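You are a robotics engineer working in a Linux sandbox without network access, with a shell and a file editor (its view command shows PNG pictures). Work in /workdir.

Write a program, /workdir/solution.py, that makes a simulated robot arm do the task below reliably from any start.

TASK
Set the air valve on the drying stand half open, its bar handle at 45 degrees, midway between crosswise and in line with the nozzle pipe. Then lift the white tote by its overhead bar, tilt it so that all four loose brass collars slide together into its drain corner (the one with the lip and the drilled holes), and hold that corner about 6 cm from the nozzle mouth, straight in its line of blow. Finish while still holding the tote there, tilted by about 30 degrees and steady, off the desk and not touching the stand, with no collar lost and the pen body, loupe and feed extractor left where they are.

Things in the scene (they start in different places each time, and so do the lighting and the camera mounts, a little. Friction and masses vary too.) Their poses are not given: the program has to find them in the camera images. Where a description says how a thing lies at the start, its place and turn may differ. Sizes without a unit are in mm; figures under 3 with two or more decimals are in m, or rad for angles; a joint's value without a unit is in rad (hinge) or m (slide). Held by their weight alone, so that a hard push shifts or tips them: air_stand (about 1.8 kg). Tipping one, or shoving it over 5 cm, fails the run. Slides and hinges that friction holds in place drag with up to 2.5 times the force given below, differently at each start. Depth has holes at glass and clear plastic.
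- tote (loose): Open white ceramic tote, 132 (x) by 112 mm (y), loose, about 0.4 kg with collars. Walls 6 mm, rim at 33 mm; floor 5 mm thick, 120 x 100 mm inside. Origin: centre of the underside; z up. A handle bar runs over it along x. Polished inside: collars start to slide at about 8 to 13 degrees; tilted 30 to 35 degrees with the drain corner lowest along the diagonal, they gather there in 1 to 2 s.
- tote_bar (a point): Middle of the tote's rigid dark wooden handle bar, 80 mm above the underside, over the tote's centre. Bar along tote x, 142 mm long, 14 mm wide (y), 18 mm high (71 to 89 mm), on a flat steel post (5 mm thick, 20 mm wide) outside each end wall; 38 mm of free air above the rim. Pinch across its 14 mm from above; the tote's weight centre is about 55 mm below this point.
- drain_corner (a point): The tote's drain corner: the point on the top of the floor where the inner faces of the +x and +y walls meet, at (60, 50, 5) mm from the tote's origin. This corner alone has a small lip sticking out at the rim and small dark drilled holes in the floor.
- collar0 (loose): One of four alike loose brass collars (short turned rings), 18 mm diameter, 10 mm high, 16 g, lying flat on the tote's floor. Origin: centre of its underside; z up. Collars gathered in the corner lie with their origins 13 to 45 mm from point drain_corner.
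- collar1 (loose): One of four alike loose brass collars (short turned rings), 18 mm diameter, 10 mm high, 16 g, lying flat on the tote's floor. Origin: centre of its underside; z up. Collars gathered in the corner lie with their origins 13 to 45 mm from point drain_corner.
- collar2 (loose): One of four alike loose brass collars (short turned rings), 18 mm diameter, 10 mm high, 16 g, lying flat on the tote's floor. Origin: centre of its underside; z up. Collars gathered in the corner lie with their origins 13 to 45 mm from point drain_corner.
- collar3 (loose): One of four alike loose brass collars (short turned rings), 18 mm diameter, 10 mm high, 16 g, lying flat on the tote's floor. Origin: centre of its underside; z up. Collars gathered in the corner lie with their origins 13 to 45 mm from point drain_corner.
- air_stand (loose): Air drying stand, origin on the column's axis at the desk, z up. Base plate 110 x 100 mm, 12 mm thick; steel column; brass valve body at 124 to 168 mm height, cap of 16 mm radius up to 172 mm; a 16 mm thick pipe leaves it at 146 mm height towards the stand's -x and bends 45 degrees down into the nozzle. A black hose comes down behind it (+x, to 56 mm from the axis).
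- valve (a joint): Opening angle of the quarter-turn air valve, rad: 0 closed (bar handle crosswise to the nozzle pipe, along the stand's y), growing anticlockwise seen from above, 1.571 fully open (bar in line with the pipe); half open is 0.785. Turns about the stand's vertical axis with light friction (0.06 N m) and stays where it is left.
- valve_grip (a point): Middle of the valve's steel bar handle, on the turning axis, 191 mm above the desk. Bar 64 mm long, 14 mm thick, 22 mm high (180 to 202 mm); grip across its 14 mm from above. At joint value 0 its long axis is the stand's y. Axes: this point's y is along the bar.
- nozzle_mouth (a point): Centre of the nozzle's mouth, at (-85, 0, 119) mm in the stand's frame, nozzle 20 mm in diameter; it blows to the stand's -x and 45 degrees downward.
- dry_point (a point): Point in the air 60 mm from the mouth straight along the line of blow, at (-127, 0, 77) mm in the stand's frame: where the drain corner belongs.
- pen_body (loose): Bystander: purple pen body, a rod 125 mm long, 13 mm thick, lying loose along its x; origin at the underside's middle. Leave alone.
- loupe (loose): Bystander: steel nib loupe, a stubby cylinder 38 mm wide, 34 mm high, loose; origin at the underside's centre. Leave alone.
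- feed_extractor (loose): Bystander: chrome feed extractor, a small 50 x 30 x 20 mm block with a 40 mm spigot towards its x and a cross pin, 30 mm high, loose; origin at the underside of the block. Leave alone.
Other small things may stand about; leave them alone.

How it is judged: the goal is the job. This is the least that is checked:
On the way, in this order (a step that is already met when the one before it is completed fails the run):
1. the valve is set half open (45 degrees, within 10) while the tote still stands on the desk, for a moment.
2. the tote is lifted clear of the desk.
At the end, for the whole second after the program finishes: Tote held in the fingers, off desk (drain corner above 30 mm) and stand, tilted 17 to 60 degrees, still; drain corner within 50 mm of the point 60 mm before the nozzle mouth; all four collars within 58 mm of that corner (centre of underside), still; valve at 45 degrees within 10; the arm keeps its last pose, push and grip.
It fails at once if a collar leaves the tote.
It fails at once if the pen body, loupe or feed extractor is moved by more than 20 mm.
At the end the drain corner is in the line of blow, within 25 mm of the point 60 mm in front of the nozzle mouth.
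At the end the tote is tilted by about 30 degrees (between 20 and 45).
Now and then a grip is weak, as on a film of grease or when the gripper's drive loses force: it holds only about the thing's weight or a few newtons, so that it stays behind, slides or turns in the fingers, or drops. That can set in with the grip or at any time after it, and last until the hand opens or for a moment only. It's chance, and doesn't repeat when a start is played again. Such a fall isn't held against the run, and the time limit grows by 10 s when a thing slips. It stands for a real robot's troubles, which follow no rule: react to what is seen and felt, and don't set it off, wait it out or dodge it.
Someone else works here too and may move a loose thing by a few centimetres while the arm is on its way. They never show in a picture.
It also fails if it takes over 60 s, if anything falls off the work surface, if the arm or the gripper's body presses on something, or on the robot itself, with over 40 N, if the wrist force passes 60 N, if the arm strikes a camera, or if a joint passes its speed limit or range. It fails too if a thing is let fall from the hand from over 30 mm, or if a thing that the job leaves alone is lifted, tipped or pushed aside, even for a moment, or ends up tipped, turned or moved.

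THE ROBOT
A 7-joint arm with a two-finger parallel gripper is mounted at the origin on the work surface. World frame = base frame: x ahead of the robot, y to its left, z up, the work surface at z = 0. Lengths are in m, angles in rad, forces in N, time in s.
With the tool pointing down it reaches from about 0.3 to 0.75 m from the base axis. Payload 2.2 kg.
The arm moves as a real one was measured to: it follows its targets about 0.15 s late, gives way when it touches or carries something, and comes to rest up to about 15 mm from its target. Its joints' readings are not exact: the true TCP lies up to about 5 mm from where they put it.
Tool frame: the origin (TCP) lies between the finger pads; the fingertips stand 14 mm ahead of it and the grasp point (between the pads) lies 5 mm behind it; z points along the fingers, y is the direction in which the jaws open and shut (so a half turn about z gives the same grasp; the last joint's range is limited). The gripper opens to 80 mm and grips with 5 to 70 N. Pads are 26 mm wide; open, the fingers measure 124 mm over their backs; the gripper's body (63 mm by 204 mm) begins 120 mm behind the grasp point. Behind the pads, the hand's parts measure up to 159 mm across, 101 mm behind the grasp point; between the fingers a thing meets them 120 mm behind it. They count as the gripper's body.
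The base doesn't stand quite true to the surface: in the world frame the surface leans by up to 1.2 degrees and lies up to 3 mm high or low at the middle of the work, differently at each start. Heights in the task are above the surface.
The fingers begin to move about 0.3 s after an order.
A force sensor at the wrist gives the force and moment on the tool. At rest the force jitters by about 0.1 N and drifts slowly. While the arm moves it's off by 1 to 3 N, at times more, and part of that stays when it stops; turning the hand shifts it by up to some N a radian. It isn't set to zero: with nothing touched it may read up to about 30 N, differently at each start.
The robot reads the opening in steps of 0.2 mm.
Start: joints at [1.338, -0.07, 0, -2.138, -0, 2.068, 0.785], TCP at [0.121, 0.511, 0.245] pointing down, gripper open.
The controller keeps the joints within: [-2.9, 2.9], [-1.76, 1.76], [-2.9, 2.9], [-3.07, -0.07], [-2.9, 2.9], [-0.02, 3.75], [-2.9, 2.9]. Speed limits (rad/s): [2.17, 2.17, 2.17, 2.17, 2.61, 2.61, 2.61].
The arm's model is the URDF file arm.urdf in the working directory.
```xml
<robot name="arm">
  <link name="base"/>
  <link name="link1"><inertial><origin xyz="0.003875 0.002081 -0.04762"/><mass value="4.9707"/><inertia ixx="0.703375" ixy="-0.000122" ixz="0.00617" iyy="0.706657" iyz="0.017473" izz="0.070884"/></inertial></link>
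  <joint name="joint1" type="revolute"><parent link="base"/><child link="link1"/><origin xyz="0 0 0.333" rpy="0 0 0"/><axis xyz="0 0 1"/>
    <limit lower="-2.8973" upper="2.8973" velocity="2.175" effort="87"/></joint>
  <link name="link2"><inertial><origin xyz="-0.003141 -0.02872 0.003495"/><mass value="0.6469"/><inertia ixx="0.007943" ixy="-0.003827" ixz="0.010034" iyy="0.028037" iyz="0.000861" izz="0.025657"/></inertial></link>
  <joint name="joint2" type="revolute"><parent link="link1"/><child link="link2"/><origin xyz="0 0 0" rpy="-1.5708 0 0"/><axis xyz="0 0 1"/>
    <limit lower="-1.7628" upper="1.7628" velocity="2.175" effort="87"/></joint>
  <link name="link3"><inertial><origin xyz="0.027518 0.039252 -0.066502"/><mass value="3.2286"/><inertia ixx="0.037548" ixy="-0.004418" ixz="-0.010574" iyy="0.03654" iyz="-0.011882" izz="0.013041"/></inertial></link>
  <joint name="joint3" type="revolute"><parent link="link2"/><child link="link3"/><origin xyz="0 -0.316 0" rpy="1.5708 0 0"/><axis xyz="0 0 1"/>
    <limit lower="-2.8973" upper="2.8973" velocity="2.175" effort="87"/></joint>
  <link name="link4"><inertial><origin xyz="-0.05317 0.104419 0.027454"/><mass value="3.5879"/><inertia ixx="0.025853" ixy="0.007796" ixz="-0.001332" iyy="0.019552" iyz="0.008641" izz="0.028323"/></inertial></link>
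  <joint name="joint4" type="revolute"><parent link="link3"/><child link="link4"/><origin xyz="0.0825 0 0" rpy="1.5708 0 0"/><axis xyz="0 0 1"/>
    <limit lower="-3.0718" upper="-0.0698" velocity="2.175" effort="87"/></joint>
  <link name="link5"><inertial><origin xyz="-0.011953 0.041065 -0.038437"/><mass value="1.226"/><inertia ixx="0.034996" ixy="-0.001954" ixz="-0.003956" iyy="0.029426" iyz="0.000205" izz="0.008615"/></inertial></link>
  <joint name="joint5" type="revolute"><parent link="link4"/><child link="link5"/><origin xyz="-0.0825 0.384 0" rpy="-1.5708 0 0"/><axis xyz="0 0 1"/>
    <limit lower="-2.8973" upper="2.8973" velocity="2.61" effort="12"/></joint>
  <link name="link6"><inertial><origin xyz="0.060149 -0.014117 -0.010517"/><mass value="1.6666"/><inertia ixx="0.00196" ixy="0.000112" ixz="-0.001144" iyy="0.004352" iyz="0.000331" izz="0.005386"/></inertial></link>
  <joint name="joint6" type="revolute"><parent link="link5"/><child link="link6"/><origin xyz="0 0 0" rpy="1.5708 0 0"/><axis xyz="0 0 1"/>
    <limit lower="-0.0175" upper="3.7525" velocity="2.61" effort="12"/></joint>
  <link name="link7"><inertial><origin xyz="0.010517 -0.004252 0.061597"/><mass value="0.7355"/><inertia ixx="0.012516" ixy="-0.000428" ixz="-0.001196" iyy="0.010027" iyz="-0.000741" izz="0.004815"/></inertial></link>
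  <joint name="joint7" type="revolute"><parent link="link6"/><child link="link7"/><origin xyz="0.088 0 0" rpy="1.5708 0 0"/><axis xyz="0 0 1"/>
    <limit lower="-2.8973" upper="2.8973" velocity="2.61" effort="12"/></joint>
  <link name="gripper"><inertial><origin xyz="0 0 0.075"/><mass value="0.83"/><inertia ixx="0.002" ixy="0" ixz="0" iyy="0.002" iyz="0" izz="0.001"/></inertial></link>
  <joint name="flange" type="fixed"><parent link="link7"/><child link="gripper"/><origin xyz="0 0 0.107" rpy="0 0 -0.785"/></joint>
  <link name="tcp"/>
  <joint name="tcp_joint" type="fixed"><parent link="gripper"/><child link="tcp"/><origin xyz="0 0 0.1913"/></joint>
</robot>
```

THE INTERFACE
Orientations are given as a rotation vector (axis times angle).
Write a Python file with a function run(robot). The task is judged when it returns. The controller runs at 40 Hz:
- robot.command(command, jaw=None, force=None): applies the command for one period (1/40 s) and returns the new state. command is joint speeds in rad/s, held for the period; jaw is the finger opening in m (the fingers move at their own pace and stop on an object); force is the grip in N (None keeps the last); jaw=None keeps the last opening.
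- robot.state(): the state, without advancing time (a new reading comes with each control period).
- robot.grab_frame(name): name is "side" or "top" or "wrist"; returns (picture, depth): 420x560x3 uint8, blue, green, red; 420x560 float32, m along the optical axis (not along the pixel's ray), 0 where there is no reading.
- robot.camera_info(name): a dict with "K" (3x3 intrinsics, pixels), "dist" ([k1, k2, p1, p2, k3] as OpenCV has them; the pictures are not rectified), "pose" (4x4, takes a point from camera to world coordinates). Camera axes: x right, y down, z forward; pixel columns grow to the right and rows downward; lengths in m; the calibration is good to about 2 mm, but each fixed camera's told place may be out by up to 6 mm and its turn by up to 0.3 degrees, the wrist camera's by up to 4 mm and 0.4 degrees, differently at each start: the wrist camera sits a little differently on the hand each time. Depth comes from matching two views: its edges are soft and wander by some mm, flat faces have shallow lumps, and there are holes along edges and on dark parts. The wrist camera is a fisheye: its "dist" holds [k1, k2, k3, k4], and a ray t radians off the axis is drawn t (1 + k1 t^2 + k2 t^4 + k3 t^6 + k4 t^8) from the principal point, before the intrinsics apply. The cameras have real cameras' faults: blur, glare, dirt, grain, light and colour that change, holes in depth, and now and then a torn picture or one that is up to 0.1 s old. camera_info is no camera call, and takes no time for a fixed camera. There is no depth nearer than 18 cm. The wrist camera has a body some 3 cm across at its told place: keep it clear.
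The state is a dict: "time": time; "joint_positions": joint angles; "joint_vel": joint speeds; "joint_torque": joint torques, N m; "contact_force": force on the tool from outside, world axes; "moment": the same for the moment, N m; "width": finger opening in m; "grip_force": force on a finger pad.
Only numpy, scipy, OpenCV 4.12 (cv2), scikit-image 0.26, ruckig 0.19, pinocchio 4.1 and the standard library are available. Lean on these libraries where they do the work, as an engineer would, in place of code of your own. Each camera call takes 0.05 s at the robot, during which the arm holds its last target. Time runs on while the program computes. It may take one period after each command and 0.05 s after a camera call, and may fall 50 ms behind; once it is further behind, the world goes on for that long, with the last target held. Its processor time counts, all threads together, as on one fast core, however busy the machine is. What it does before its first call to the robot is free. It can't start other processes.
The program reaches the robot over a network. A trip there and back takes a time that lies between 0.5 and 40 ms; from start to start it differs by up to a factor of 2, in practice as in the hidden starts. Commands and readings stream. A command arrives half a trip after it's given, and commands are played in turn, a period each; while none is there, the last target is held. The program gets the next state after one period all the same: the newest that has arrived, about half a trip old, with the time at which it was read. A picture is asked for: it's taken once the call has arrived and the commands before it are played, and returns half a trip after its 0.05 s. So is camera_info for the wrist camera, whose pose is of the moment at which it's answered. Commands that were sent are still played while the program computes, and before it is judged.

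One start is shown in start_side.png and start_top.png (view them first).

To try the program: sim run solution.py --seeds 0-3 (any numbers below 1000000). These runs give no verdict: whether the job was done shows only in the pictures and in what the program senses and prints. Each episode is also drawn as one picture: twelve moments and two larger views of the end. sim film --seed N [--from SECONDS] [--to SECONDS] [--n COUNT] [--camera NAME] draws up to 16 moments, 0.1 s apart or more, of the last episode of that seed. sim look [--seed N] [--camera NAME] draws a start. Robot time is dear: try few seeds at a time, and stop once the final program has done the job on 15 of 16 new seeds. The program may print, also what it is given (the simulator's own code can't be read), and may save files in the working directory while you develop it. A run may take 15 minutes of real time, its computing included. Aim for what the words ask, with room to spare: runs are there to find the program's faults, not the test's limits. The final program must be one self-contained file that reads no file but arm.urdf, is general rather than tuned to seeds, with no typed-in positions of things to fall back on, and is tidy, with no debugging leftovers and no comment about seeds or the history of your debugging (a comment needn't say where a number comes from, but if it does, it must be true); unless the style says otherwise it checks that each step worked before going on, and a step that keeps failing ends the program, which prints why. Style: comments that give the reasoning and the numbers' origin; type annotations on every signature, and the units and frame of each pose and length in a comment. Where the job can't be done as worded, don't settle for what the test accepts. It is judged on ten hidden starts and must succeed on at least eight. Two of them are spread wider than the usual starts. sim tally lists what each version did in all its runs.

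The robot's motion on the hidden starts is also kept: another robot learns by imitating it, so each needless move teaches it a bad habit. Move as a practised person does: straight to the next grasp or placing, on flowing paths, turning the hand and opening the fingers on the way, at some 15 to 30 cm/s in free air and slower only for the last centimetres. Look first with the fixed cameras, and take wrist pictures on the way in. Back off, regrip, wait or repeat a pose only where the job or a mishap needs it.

View /workdir/start_side.png

View /workdir/start_top.png

```bash
cd /workdir; ls -la; sim --help; sim run --help; sim look --help; sim film --help; nproc; python -V
```

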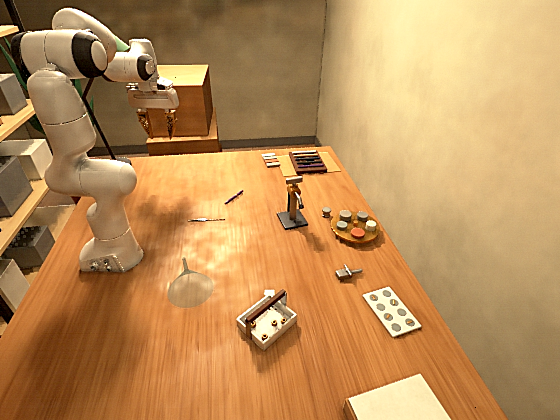

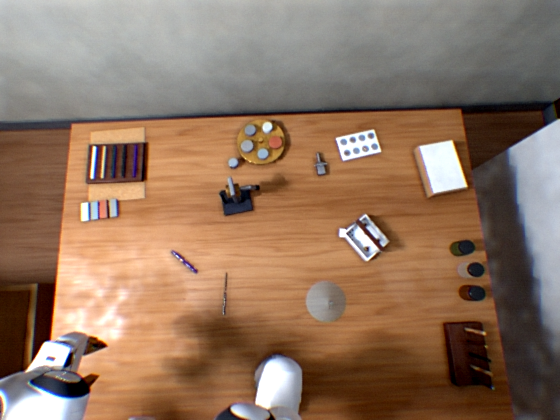

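```text
total 692
drwxr-xr-x  3 agent agent   4096 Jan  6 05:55 .
drwxr-xr-x 23 root  root    4096 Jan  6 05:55 ..
-rw-r--r--  1 agent agent   3568 Jan  1  1970 arm.urdf
drwxr-xr-x  2 agent agent   4096 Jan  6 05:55 pics
-rw-r--r--  1 agent agent 377502 Jan  1  1970 start_side.png
-rw-r--r--  1 agent agent 307420 Jan  1  1970 start_top.png
usage: sim [-h] {run,look,film,tally} ...

positional arguments:
  {run,look,film,tally}

options:
  -h, --help            show this help message and exit
usage: sim run [-h] [--seeds SEEDS] [--film] program

positional arguments:
  program

options:
  -h, --help     show this help message and exit
  --seeds SEEDS
  --film
usage: sim look [-h] [--seed SEED] [--camera CAMERA]

options:
  -h, --help       show this help message and exit
  --seed SEED
  --camera CAMERA
usage: sim film [-h] [--seed SEED] [--from START] [--to STOP] [--n N]
                [--camera CAMERA]

options:
  -h, --help       show this help message and exit
  --seed SEED
  --from START
  --to STOP
  --n N
  --camera CAMERA
4
Python 3.13.15
```

```bash
cd /workdir; mkdir -p data; cat > cap.py <<'E'
import numpy as np, pickle, time, os
def run(robot):
    d={}
    for n in ("top","side","wrist"):
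        d[n]=[robot.grab_frame(n) for _ in range(3)]
        d[n+"_info"]=robot.camera_info(n)
    d["state"]=robot.state()
    k=len(os.listdir("data"))
    pickle.dump(d,open(f"data/c{k}.pkl","wb"))
    print(k,d["state"])
    if k==0:
        for n in ("top","side","wrist"): print(d[n+"_info"])
E
time sim run cap.py --seeds 0-7; ls data pics; python -c "import matplotlib; print('mpl')"
```

```text
seed 0: ran (2.03 s)
  peaks (forces smoothed over 0.04 s; joint_speed as a share of its limit): {'wrist_N': 0.04, 'joint_speed': 0.0}
  printed:
    1 {'time': 0.725, 'joint_positions': array([ 1.33800147e+00, -7.08191740e-02,  8.53019384e-07, -2.14027496e+00,
           -8.11834951e-07,  2.06789693e+00,  7.84999873e-01]), 'joint_vel': array([ 5.82672885e-04, -1.83161559e-04,  4.41313265e-04, -5.27586483e-05,
           -5.17115072e-04, -6.44863122e-04,  9.92059671e-04]), 'joint_torque': array([ -0.07682804, -28.1860324 ,  -0.15760868,  22.99572428,
             0.55269472,   2.49654004,   0.07380705]), 'contact_force': array([ 2.64221897,  4.78785791, -8.20067507]), 'moment': array([ 0.1051912 , -0.17284503, -0.0555656 ]), 'grip_force': 0.0, 'width': 0.080445}
seed 1: ran (2.15 s)
  peaks (forces smoothed over 0.04 s; joint_speed as a share of its limit): {'wrist_N': 0.04, 'joint_speed': 0.0}
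  printed:
    3 {'time': 0.8333, 'joint_positions': array([ 1.33800148e+00, -7.08132026e-02, -1.66332661e-07, -2.14026671e+00,
           -1.47621647e-06,  2.06790164e+00,  7.84999438e-01]), 'joint_vel': array([ 1.28352704e-04,  8.83675701e-05,  1.97036698e-04,  3.32663885e-04,
            1.49014987e-05,  4.31477652e-04, -1.28593545e-04]), 'joint_torque': array([ -0.45728195, -27.77108479,  -0.56002222,  23.10328737,
             0.54982808,   2.53967723,   0.07193366]), 'contact_force': array([ 0.65000666, -4.71507704, -2.03791678]), 'moment': array([-0.06160359,  0.01970286, -0.05520133]), 'grip_force': 0.0, 'width': 0.080445}
seed 2: ran (2.15 s)
  peaks (forces smoothed over 0.04 s; joint_speed as a share of its limit): {'wrist_N': 0.04, 'joint_speed': 0.0}
  printed:
    2 {'time': 0.8333, 'joint_positions': array([ 1.33800154e+00, -7.08212640e-02,  5.36804178e-07, -2.14027645e+00,
           -1.20488273e-06,  2.06790249e+00,  7.84999515e-01]), 'joint_vel': array([ 7.91484808e-04, -2.64741490e-04,  1.38508136e-04, -2.58015502e-04,
           -3.68460522e-04,  4.24117322e-04, -2.47219377e-05]), 'joint_torque': array([ 1.58373923e-02, -2.82808543e+01, -6.06947507e-02,  2.29754668e+01,
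            5.52702888e-01,  2.48553490e+00,  7.00312022e-02]), 'contact_force': array([-0.17286186, -1.83298623, -7.05500954]), 'moment': array([ 0.06301376,  0.10076819, -0.02405566]), 'grip_force': 0.0, 'width': 0.080445}
seed 3: ran (2.1 s)
  peaks (forces smoothed over 0.04 s; joint_speed as a share of its limit): {'wrist_N': 0.04, 'joint_speed': 0.0}
  printed:
    0 {'time': 0.7833, 'joint_positions': array([ 1.33800181e+00, -7.08180323e-02, -4.83483657e-05, -2.14027354e+00,
            9.20252918e-08,  2.06790274e+00,  7.84999434e-01]), 'joint_vel': array([ 0.00057727,  0.00039929,  0.0001639 ,  0.00017054, -0.00049033,
            0.00056057,  0.00035095]), 'joint_torque': array([  0.51475638, -28.16650709,   0.47698374,  23.00045737,
             0.5656578 ,   2.5002851 ,   0.06220158]), 'contact_force': array([2.25502557, 0.21672853, 0.43344084]), 'moment': array([ 0.00744312, -0.02309973, -0.0164907 ]), 'grip_force': 0.0, 'width': 0.080445}
    {'K': array([[342.83375,   0.     , 279.4825 ],
           [  0.     , 342.37875, 208.345  ],
           [  0.     ,   0.     ,   1.     ]]), 'dist': array([-0.05131,  0.06301, -0.00028,  0.00131, -0.0217 ]), 'pose': array([[ 0.02316837, -0.97729724,  0.21060231,  0.29454506],
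           [-0.99966962, -0.02030188,  0.01576309, -0.03896124],
           [-0.01112961, -0.21089794, -0.97744472,  1.26624463],
           [ 0.        ,  0.        ,  0.        ,  1.        ]])}
    {'K': array([[334.5125,   0.    , 281.8625],
           [  0.    , 334.5125, 215.45  ],
           [  0.    ,   0.    ,   1.    ]]), 'dist': array([0., 0., 0., 0., 0.]), 'pose': array([[ 0.97968051, -0.09492809,  0.176677  ,  0.35085917],
           [-0.19867175, -0.58004567,  0.78998516, -0.92833314],
           [ 0.02748895, -0.80903379, -0.58711897,  0.79090806],
           [ 0.        ,  0.        ,  0.        ,  1.        ]])}
    {'K': array([[232.001875,   0.      , 276.4025  ],
           [  0.      , 232.290625, 208.84375 ],
           [  0.      ,   0.      ,   1.      ]]), 'dist': array([-1.84e-02, -1.22e-03, -1.33e-03,  4.00e-05]), 'pose': array([[ 9.73188619e-01, -2.23228910e-01, -5.54325399e-02,
             1.51964919e-01],
           [-2.30008418e-01, -9.44713491e-01, -2.33693278e-01,
             5.74728308e-01],
           [-2.00772680e-04,  2.40177589e-01, -9.70728945e-01,
             4.15151089e-01],
           [ 0.00000000e+00,  0.00000000e+00,  0.00000000e+00,
             1.00000000e+00]])}
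seed 4: ran (2.15 s)
  peaks (forces smoothed over 0.04 s; joint_speed as a share of its limit): {'wrist_N': 0.03, 'joint_speed': 0.0}
  printed:
    7 {'time': 0.8333, 'joint_positions': array([ 1.33799817e+00, -7.08090963e-02, -4.55305548e-07, -2.14026228e+00,
            5.02467503e-07,  2.06790333e+00,  7.85000482e-01]), 'joint_vel': array([ 2.11855476e-04, -2.50524992e-04, -1.83260288e-04, -1.09655067e-03,
           -3.02900340e-04,  6.37292701e-05, -3.10857500e-04]), 'joint_torque': array([ -0.31105875, -27.74228063,  -0.41078485,  23.10792471,
             0.5467886 ,   2.53959581,   0.07461715]), 'contact_force': array([-5.94846084, -0.66841533, -1.80583482]), 'moment': array([ 0.00202305,  0.17946593, -0.06120144]), 'grip_force': 0.0, 'width': 0.080445}
seed 5: ran (2.1 s)
  peaks (forces smoothed over 0.04 s; joint_speed as a share of its limit): {'wrist_N': 0.04, 'joint_speed': 0.0}
  printed:
    5 {'time': 0.7833, 'joint_positions': array([ 1.33800083e+00, -7.08221152e-02,  3.97874095e-07, -2.14027987e+00,
            2.65752529e-06,  2.06790133e+00,  7.84998290e-01]), 'joint_vel': array([-5.87075142e-04, -7.81670108e-04,  7.16099091e-04, -3.79408331e-04,
           -6.08297770e-05,  6.56978782e-05,  1.53916688e-04]), 'joint_torque': array([ -0.10926779, -28.33965833,  -0.18725755,  22.95409923,
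             0.54835437,   2.48785389,   0.06929644]), 'contact_force': array([ 1.1116361 , -5.66120847, -1.1873999 ]), 'moment': array([-0.33689122, -0.10423245,  0.22934945]), 'grip_force': 0.0, 'width': 0.080445}
seed 6: ran (2.15 s)
  peaks (forces smoothed over 0.04 s; joint_speed as a share of its limit): {'wrist_N': 0.05, 'joint_speed': 0.0}
  printed:
    6 {'time': 0.8333, 'joint_positions': array([ 1.33800027e+00, -7.08154154e-02,  9.77744974e-07, -2.14026678e+00,
            9.21977107e-07,  2.06789990e+00,  7.84999185e-01]), 'joint_vel': array([ 6.28001495e-05,  1.79642515e-04, -2.03786053e-04,  1.50534971e-04,
           -4.30230256e-04, -5.01826526e-04, -3.20908559e-04]), 'joint_torque': array([ -0.41986611, -27.90124833,  -0.51418421,  23.07001173,
             0.54506542,   2.52397108,   0.06391411]), 'contact_force': array([-2.39793712,  6.72757506,  0.82398228]), 'moment': array([0.17087377, 0.05536757, 0.07488517]), 'grip_force': 0.0, 'width': 0.080445}
seed 7: ran (2.15 s)
  peaks (forces smoothed over 0.04 s; joint_speed as a share of its limit): {'wrist_N': 0.04, 'joint_speed': 0.0}
  printed:
    4 {'time': 0.8333, 'joint_positions': array([ 1.33799875e+00, -7.08239580e-02, -1.01998780e-07, -2.14027799e+00,
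           -1.81196245e-06,  2.06790043e+00,  7.84998286e-01]), 'joint_vel': array([ 0.00031863,  0.00016763, -0.00029718,  0.00012204,  0.00051823,
            0.00018915,  0.00030731]), 'joint_torque': array([  0.15625491, -28.37588483,   0.08956481,  22.9518757 ,
             0.55591283,   2.49148654,   0.06848602]), 'contact_force': array([ 1.45524863, -4.38033524,  0.4517655 ]), 'moment': array([-0.08550131, -0.03799995,  0.01397986]), 'grip_force': 0.0, 'width': 0.080445}
8 run
data:
c0.pkl
c1.pkl
c2.pkl
c3.pkl
c4.pkl
c5.pkl
c6.pkl
c7.pkl

pics:

real	0m45.815s
user	0m0.071s
sys	0m0.013s
Traceback (most recent call last):
  File "<string>", line 1, in <module>
    import matplotlib; print('mpl')
    ^^^^^^^^^^^^^^^^^
ModuleNotFoundError: No module named 'matplotlib'
```

```bash
cd /workdir; cat > v.py <<'E'
import pickle,cv2,numpy as np
D=[pickle.load(open(f"data/c{k}.pkl","rb")) for k in range(8)]
for n in ("top","side"):
    ims=[d[n][0][0] for d in D]
    cv2.imwrite(f"pics/all_{n}.png",np.vstack([np.hstack(ims[i:i+3]+[ims[0]*0]*(3-len(ims[i:i+3]))) for i in (0,3,6)]))
cv2.imwrite("pics/w.png",np.hstack([D[0]["wrist"][0][0],cv2.applyColorMap((np.clip(D[0]["wrist"][0][1]/0.8,0,1)*255).astype(np.uint8),cv2.COLORMAP_JET)]))
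for d in D: print(d["top_info"]["pose"][:3,3],d["side_info"]["pose"][:3,3],d["wrist_info"]["pose"][:3,3])
E
python v.py; python -c "import pinocchio, ruckig; print(1)"
```

View /workdir/pics/all_top.png

View /workdir/pics/all_side.png

View /workdir/pics/w.png

```text
[ 0.29454506 -0.03896124  1.26624463] [ 0.35085917 -0.92833314  0.79090806] [0.15196492 0.57472831 0.41515109]
[ 0.31323163 -0.05628199  1.24882956] [ 0.38739922 -0.95649894  0.79409925] [0.15193653 0.57473628 0.41514998]
[ 0.30224829 -0.0325012   1.27127818] [ 0.38004712 -0.94086943  0.82404912] [0.15193513 0.57473223 0.41515605]
[ 0.31632339 -0.03041549  1.27127797] [ 0.40023954 -0.93237716  0.8195104 ] [0.15193583 0.57473986 0.41515262]
[ 0.2803721  -0.06154665  1.24994146] [ 0.36105585 -0.9650912   0.80665702] [0.15193268 0.57473845 0.41515222]
[ 0.30571269 -0.04158336  1.25764267] [ 0.37001896 -0.95055708  0.80501754] [0.15193604 0.57473127 0.4151546 ]
[ 0.35042571 -0.05035782  1.26614542] [ 0.39891098 -0.94987951  0.81636348] [0.15193585 0.57473879 0.41515182]
[ 0.31132339 -0.04041495  1.27664257] [ 0.41214748 -0.95746897  0.83850339] [0.15193489 0.57474179 0.41515239]
1
```

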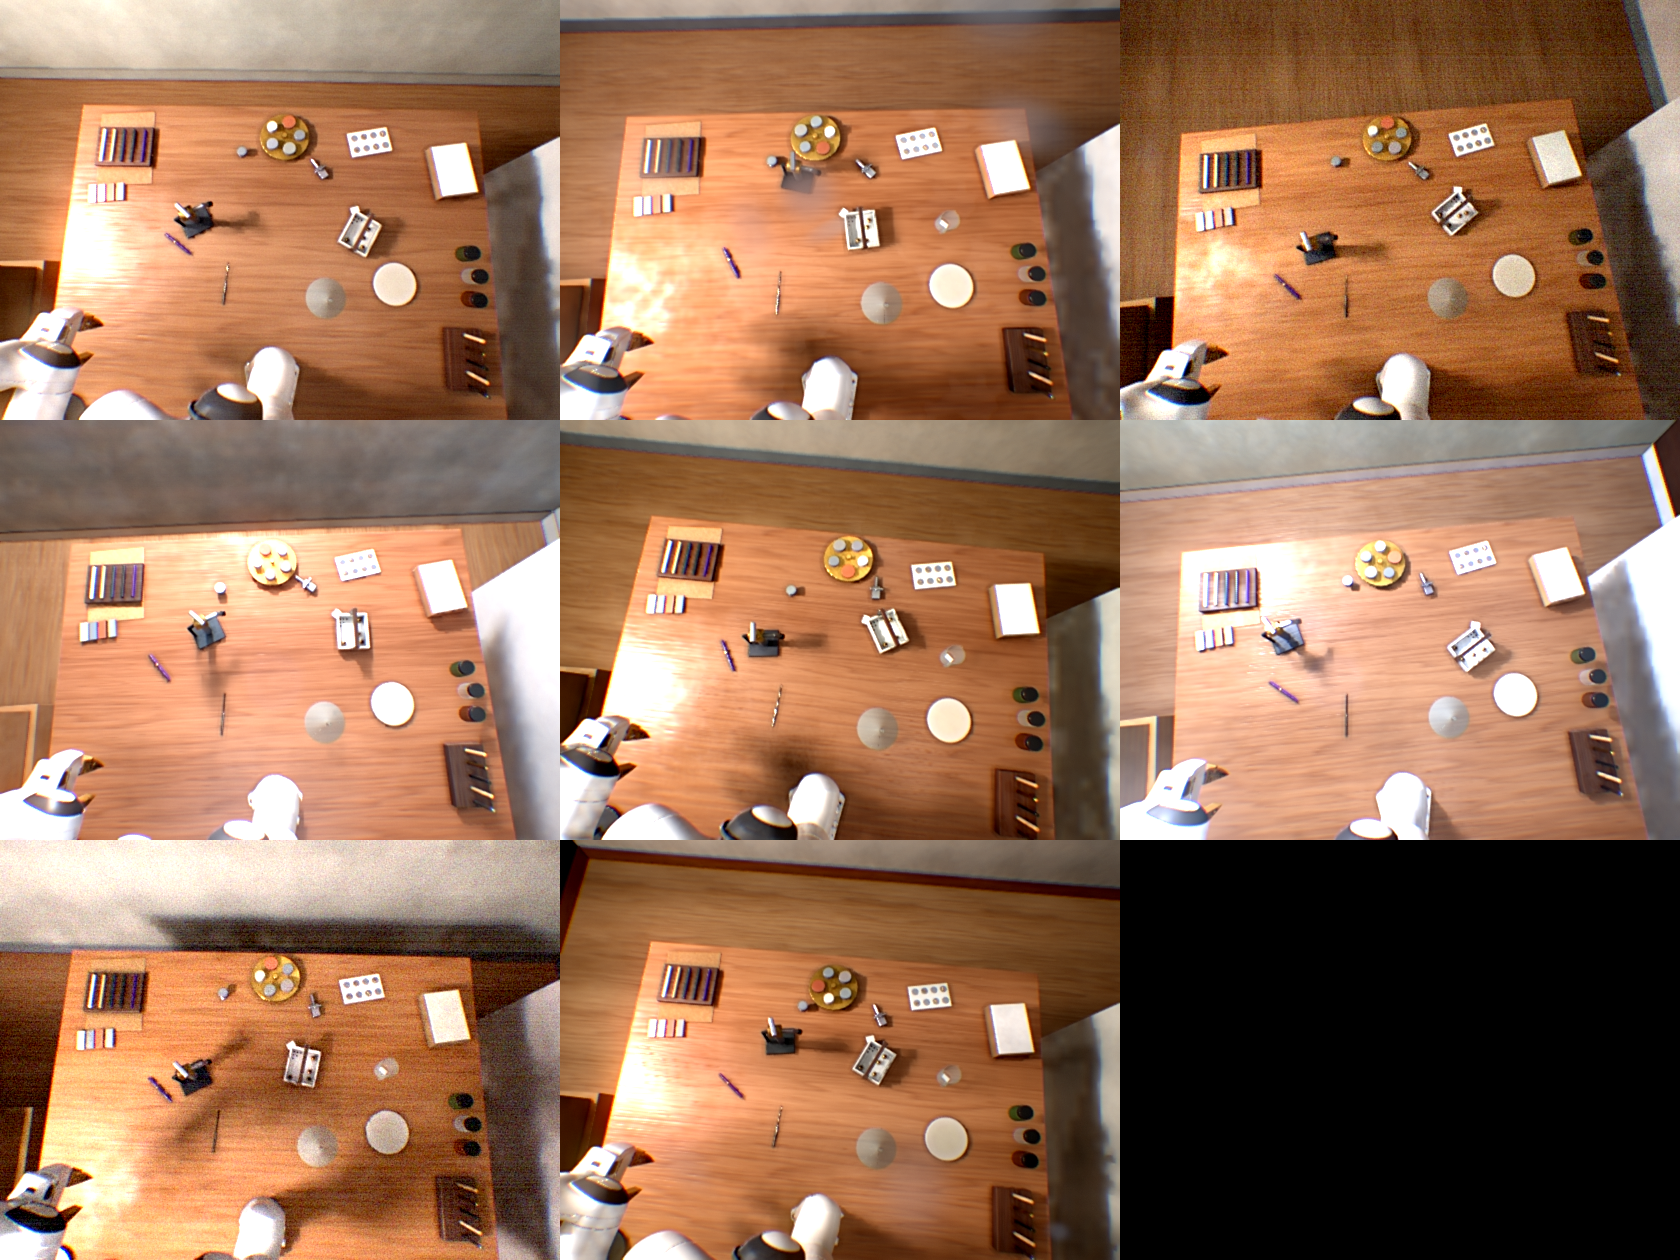

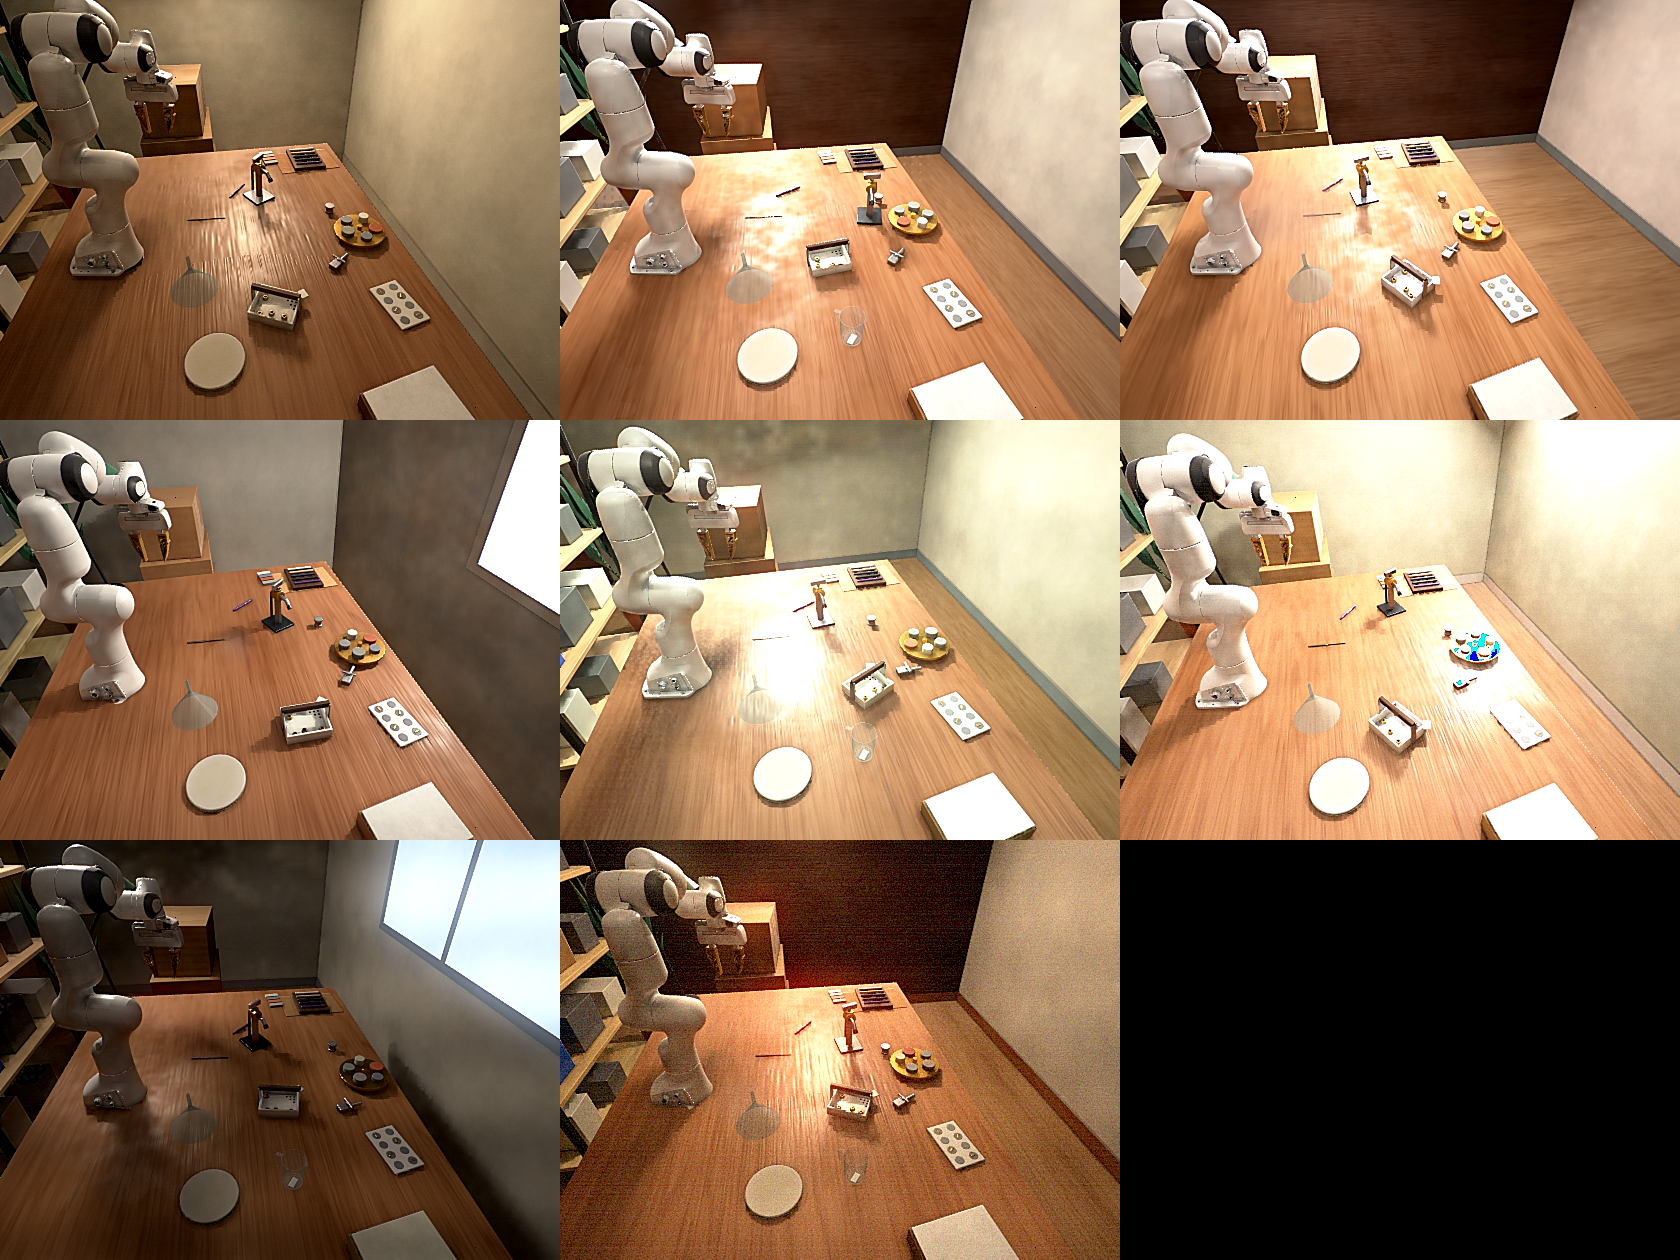

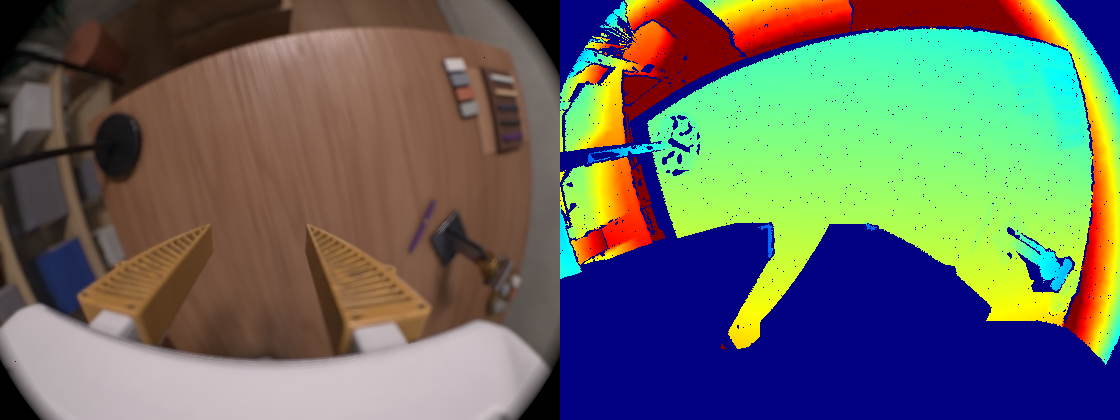

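```bash
cd /workdir; cat > lib.py <<'E'
import pickle,cv2,numpy as np
def rays(info,fish=False):
    u,v=np.meshgrid(np.arange(560.),np.arange(420.))
    p=np.stack([u,v],-1).reshape(-1,1,2)
    r=(cv2.fisheye.undistortPoints(p,info["K"],info["dist"]) if fish else cv2.undistortPoints(p,info["K"],info["dist"])).reshape(420,560,2)
    return np.dstack([r,np.ones((420,560))])
def cloud(dep,info,fish=False):
    P=rays(info,fish)*dep[...,None]
    return P@info["pose"][:3,:3].T+info["pose"][:3,3]
def jet(z,lo,hi,valid):
    im=cv2.applyColorMap((np.clip((z-lo)/(hi-lo),0,1)*255).astype(np.uint8),cv2.COLORMAP_TURBO); im[~valid]=0; return im
def proj(X,info):
    T=np.linalg.inv(info["pose"]); return cv2.projectPoints(np.array(X,float).reshape(-1,3),cv2.Rodrigues(T[:3,:3])[0],T[:3,3],info["K"],info["dist"])[0].reshape(-1,2)
E
cat > v.py <<'E'
from lib import *
rows=[]
for k in range(8):
    d=pickle.load(open(f"data/c{k}.pkl","rb"))
    P=cloud(d["top"][0][1],d["top_info"]); ok=(d["top"][0][1]>0)&(P[...,0]>.3)&(P[...,0]<.75)
    s=np.median(P[ok&(P[...,2]>.14)&(P[...,2]<.22)&(abs(P[...,1])<.4)],0)
    t=np.median(P[ok&(P[...,2]>.025)&(P[...,2]<.1)&(P[...,1]<-.02)&(P[...,1]>-.4)&(P[...,0]<.64)&(P[...,0]>.4)],0)
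    print(s,t); s[2]=.11
    row=[]
    for c,hi in ((s,.21),(t,.1)):
        for n in ("top","side"):
            im,dep=d[n][0]; P=cloud(dep,d[n+"_info"]); u,v=proj(c,d[n+"_info"])[0].astype(int)
            for I in (im,jet(P[...,2],-.01,hi,dep>0)):
                row.append(cv2.resize(I[v-36:v+36,u-36:u+36],None,fx=3,fy=3,interpolation=cv2.INTER_NEAREST))
    rows.append(np.hstack(row))
cv2.imwrite("pics/a.png",np.vstack(rows))
E
python v.py
```

View /workdir/pics/a.png

```text
[0.5118916  0.28206275 0.1718077 ] [ 0.47229611 -0.3086791   0.05973341]
[0.70424686 0.09817492 0.18042949] [ 0.51032128 -0.1235514   0.05212293]
[0.47285577 0.25359169 0.17581486] [ 0.55838981 -0.2455904   0.05612015]
[0.58967348 0.24000565 0.17033419] [ 0.55679258 -0.30440446  0.06135336]
[0.49604013 0.23993593 0.17511529] [ 0.59255328 -0.19536604  0.05237548]
[0.59035757 0.36411808 0.17340802] [ 0.48086036 -0.29667481  0.056614  ]
[0.47955583 0.25549022 0.17493388] [ 0.54222526 -0.12912667  0.05252035]
[0.59929356 0.19444704 0.16789376] [ 0.55798117 -0.14824656  0.05097503]
```

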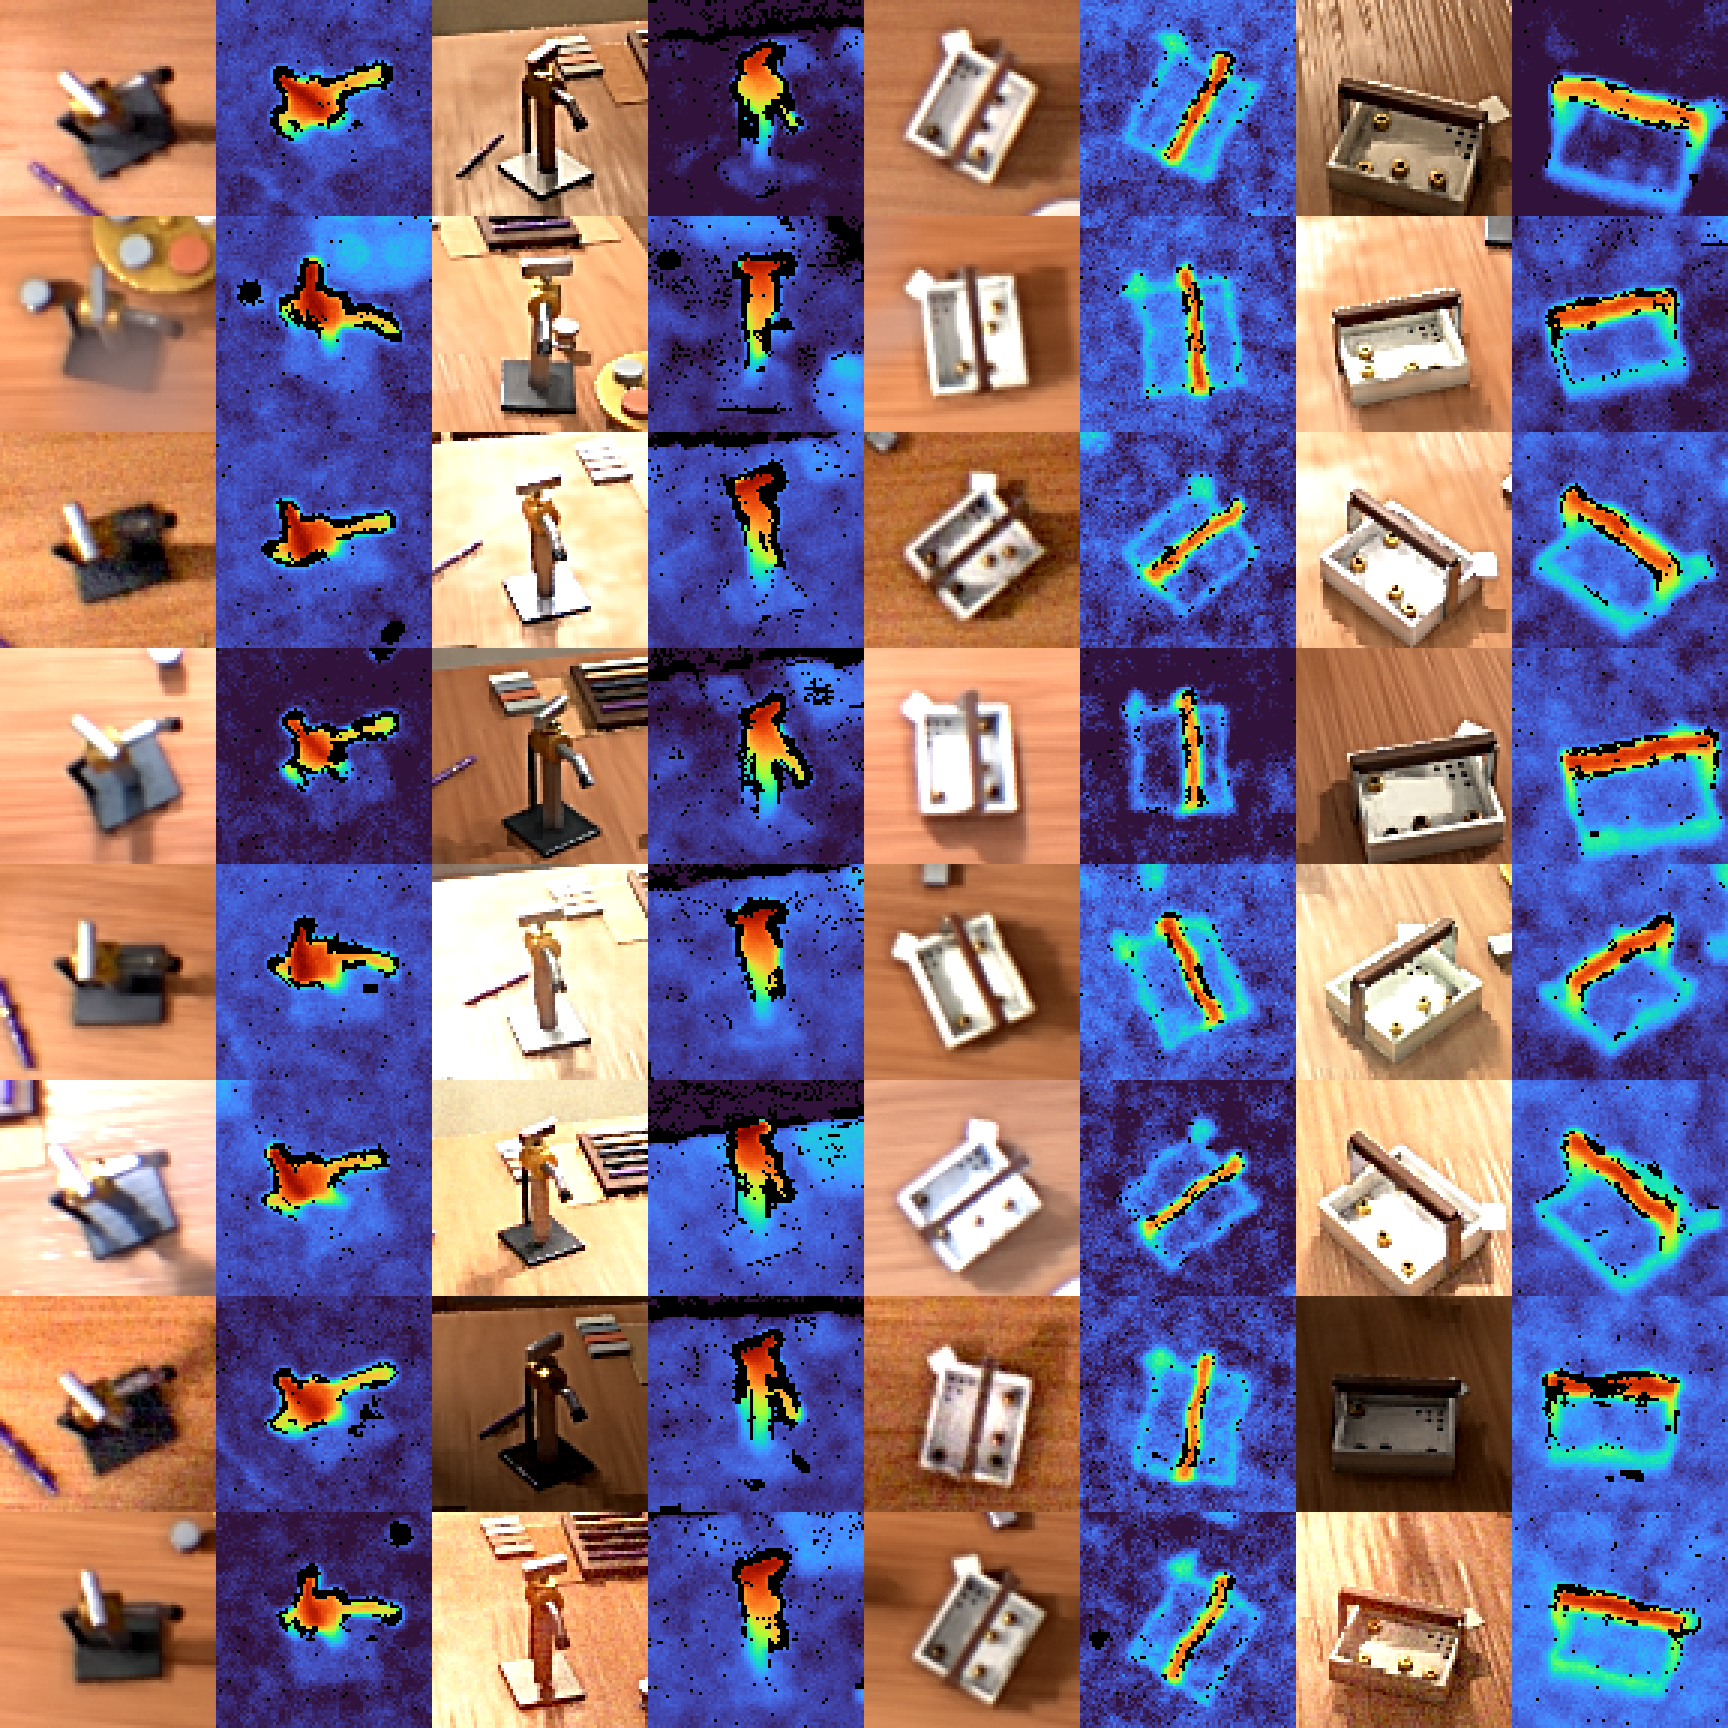

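```bash
cd /workdir; mkdir -p w; cat > probe.py <<'E'
import numpy as np, pickle, cv2, pinocchio as pin, os, time
from scipy.spatial.transform import Rotation as Rot
M=pin.buildModelFromUrdf("arm.urdf");Dt=M.createData();F=M.getFrameId("tcp")
def fk(q):
    pin.framesForwardKinematics(M,Dt,q);return Dt.oMf[F].homogeneous.copy()
def ik(q,p):
    R=Rot.from_euler("z",p[3]).as_matrix()@np.diag([1,-1,-1.])
    for _ in range(3):
        T=fk(q);e=np.r_[p[:3]-T[:3,3],pin.log3(R@T[:3,:3].T)]
        J=pin.computeFrameJacobian(M,Dt,q,F,pin.LOCAL_WORLD_ALIGNED)
        Ji=np.linalg.pinv(J);n=np.zeros(7);n[2]=-.02*q[2]
        q=q+Ji@e+(np.eye(7)-Ji@J)@n
    return q
def cloud(dep,info):
    u,v=np.meshgrid(np.arange(560.),np.arange(420.))
    r=cv2.undistortPoints(np.stack([u,v],-1).reshape(-1,1,2),info["K"],info["dist"]).reshape(420,560,2)
    return (np.dstack([r,np.ones((420,560))])*dep[...,None])@info["pose"][:3,:3].T+info["pose"][:3,3]
def run(robot):
    d={"log":[],"w":[]}
    for n in("top","side"): d[n]=[robot.grab_frame(n)];d[n+"_info"]=robot.camera_info(n)
    P=cloud(d["top"][0][1],d["top_info"]); ok=(d["top"][0][1]>0)&(P[...,0]>.3)&(P[...,0]<.75)
    S=P[ok&(P[...,2]>.11)&(P[...,2]<.22)&(abs(P[...,1])<.45)]; s=np.median(S[S[:,2]>.175],0)
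    r=np.linalg.norm(S[:,:2]-s[:2],axis=1); v=s-np.median(S[r>.06],0); sy=np.arctan2(v[1],v[0])
    B=P[ok&(P[...,2]>.065)&(P[...,2]<.1)&(P[...,1]<-.02)&(P[...,1]>-.42)&(P[...,0]<.7)&(P[...,0]>.38)]
    t=np.median(B,0);B=B[np.linalg.norm(B-t,axis=1)<.09];t=B.mean(0);a=np.linalg.svd(B[:,:2]-t[:2])[2][0];ty=np.arctan(a[1]/a[0])
    d["s"]=(s,sy);d["t"]=(t,ty);print(s,sy,t,ty)
    st=robot.state();q=st["joint_positions"].copy();T=fk(q);p=np.r_[T[:3,3],np.arctan2(T[1,0],T[0,0])]
    def go(g,T,hold=0,jaw=None):
        nonlocal p,q
        p0=p.copy();N=int(T*40)
        for i in range(1,N+1+hold):
            u=min(i/N,1);p=p0+(g-p0)*(10*u**3-15*u**4+6*u**5);qn=ik(q,p) if i<=N else q
            st=robot.command((qn-q)*40,jaw=jaw);q=qn;d["log"].append((q.copy(),st))
    def pic(tag):
        s0=robot.state();f=robot.grab_frame("wrist");d["w"].append((tag,f,robot.camera_info("wrist"),s0,robot.state()))
    pic("start")
    go(np.r_[s[:2],.30,sy-np.pi/2],2.2,20,.08);pic("s30")
    go(np.r_[s[:2],.25,sy-np.pi/2],.6,16,.05);pic("s25")
    go(np.r_[t[:2],.28,ty],2.5,0,.08)
    go(np.r_[t[:2],.2,ty],.7,16);pic("t20")
    go(np.r_[t[:2],.14,ty],.7,16,.05);pic("t14")
    pickle.dump(d,open(f"w/{int(s[0]*1000)}_{int(s[1]*1000)}.pkl","wb"))
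E
time sim run probe.py --seeds 8-13; ls w pics
```

```text
seed 8: ran (10.43 s)
  peaks (forces smoothed over 0.04 s; joint_speed as a share of its limit): {'wrist_N': 1.9, 'joint_speed': 0.34}
  printed:
    [0.58275852 0.3009067  0.19361554] 2.2609325640205813 [ 0.56123885 -0.28815242  0.07849677] -0.2902038743865578
seed 9: ran (10.38 s)
  peaks (forces smoothed over 0.04 s; joint_speed as a share of its limit): {'wrist_N': 1.8, 'joint_speed': 0.44}
  printed:
    [0.65085778 0.15015249 0.18318921] 2.1974347467396607 [ 0.51838599 -0.22744909  0.07619837] 0.5211531446332763
seed 10: ran (10.45 s)
  peaks (forces smoothed over 0.04 s; joint_speed as a share of its limit): {'wrist_N': 1.89, 'joint_speed': 0.33}
  printed:
    [0.54020598 0.13305552 0.19304214] 1.827859592710054 [ 0.54691108 -0.30496784  0.07506098] 0.5350243857063495
seed 11: ran (10.57 s, 0.07 s of it while the program computed)
  peaks (forces smoothed over 0.04 s; joint_speed as a share of its limit): {'wrist_N': 1.79, 'joint_speed': 0.24}
  printed:
    [0.44478644 0.31665913 0.18840029] 1.9020432424089786 [ 0.47351891 -0.10636237  0.07555081] -0.6923627021972154
seed 12: ran (10.65 s, 0.1 s of it while the program computed)
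  peaks (forces smoothed over 0.04 s; joint_speed as a share of its limit): {'wrist_N': 1.84, 'joint_speed': 0.43}
  printed:
    [0.5948229  0.38567647 0.1916446 ] 1.7411849725502475 [ 0.53743713 -0.19950993  0.0746502 ] -0.4467530798208415
seed 13: ran (10.6 s, 0.05 s of it while the program computed)
  peaks (forces smoothed over 0.04 s; joint_speed as a share of its limit): {'wrist_N': 1.77, 'joint_speed': 0.35}; upsets: ['air_stand was moved 32 mm at 3.6 s']
  printed:
    [0.59990078 0.21767539 0.19294996] 1.810861030638936 [ 0.54994048 -0.09165955  0.07778668] -0.4997080364465148
seed 8 drawn, picture: /workdir/pics/film_14_8.png
seed 9 drawn, picture: /workdir/pics/film_14_9.png
seed 10 drawn, picture: /workdir/pics/film_14_10.png
seed 11 drawn, picture: /workdir/pics/film_14_11.png
seed 12 drawn, picture: /workdir/pics/film_14_12.png
seed 13 drawn, picture: /workdir/pics/film_14_13.png
6 run
pics:
a.png
all_side.png
all_top.png
film_14_10.png
film_14_11.png
film_14_12.png
film_14_13.png
film_14_8.png
film_14_9.png
w.png

w:
444_316.pkl
540_133.pkl
582_300.pkl
594_385.pkl
599_217.pkl
650_150.pkl

real	1m22.708s
user	0m0.048s
sys	0m0.036s
```

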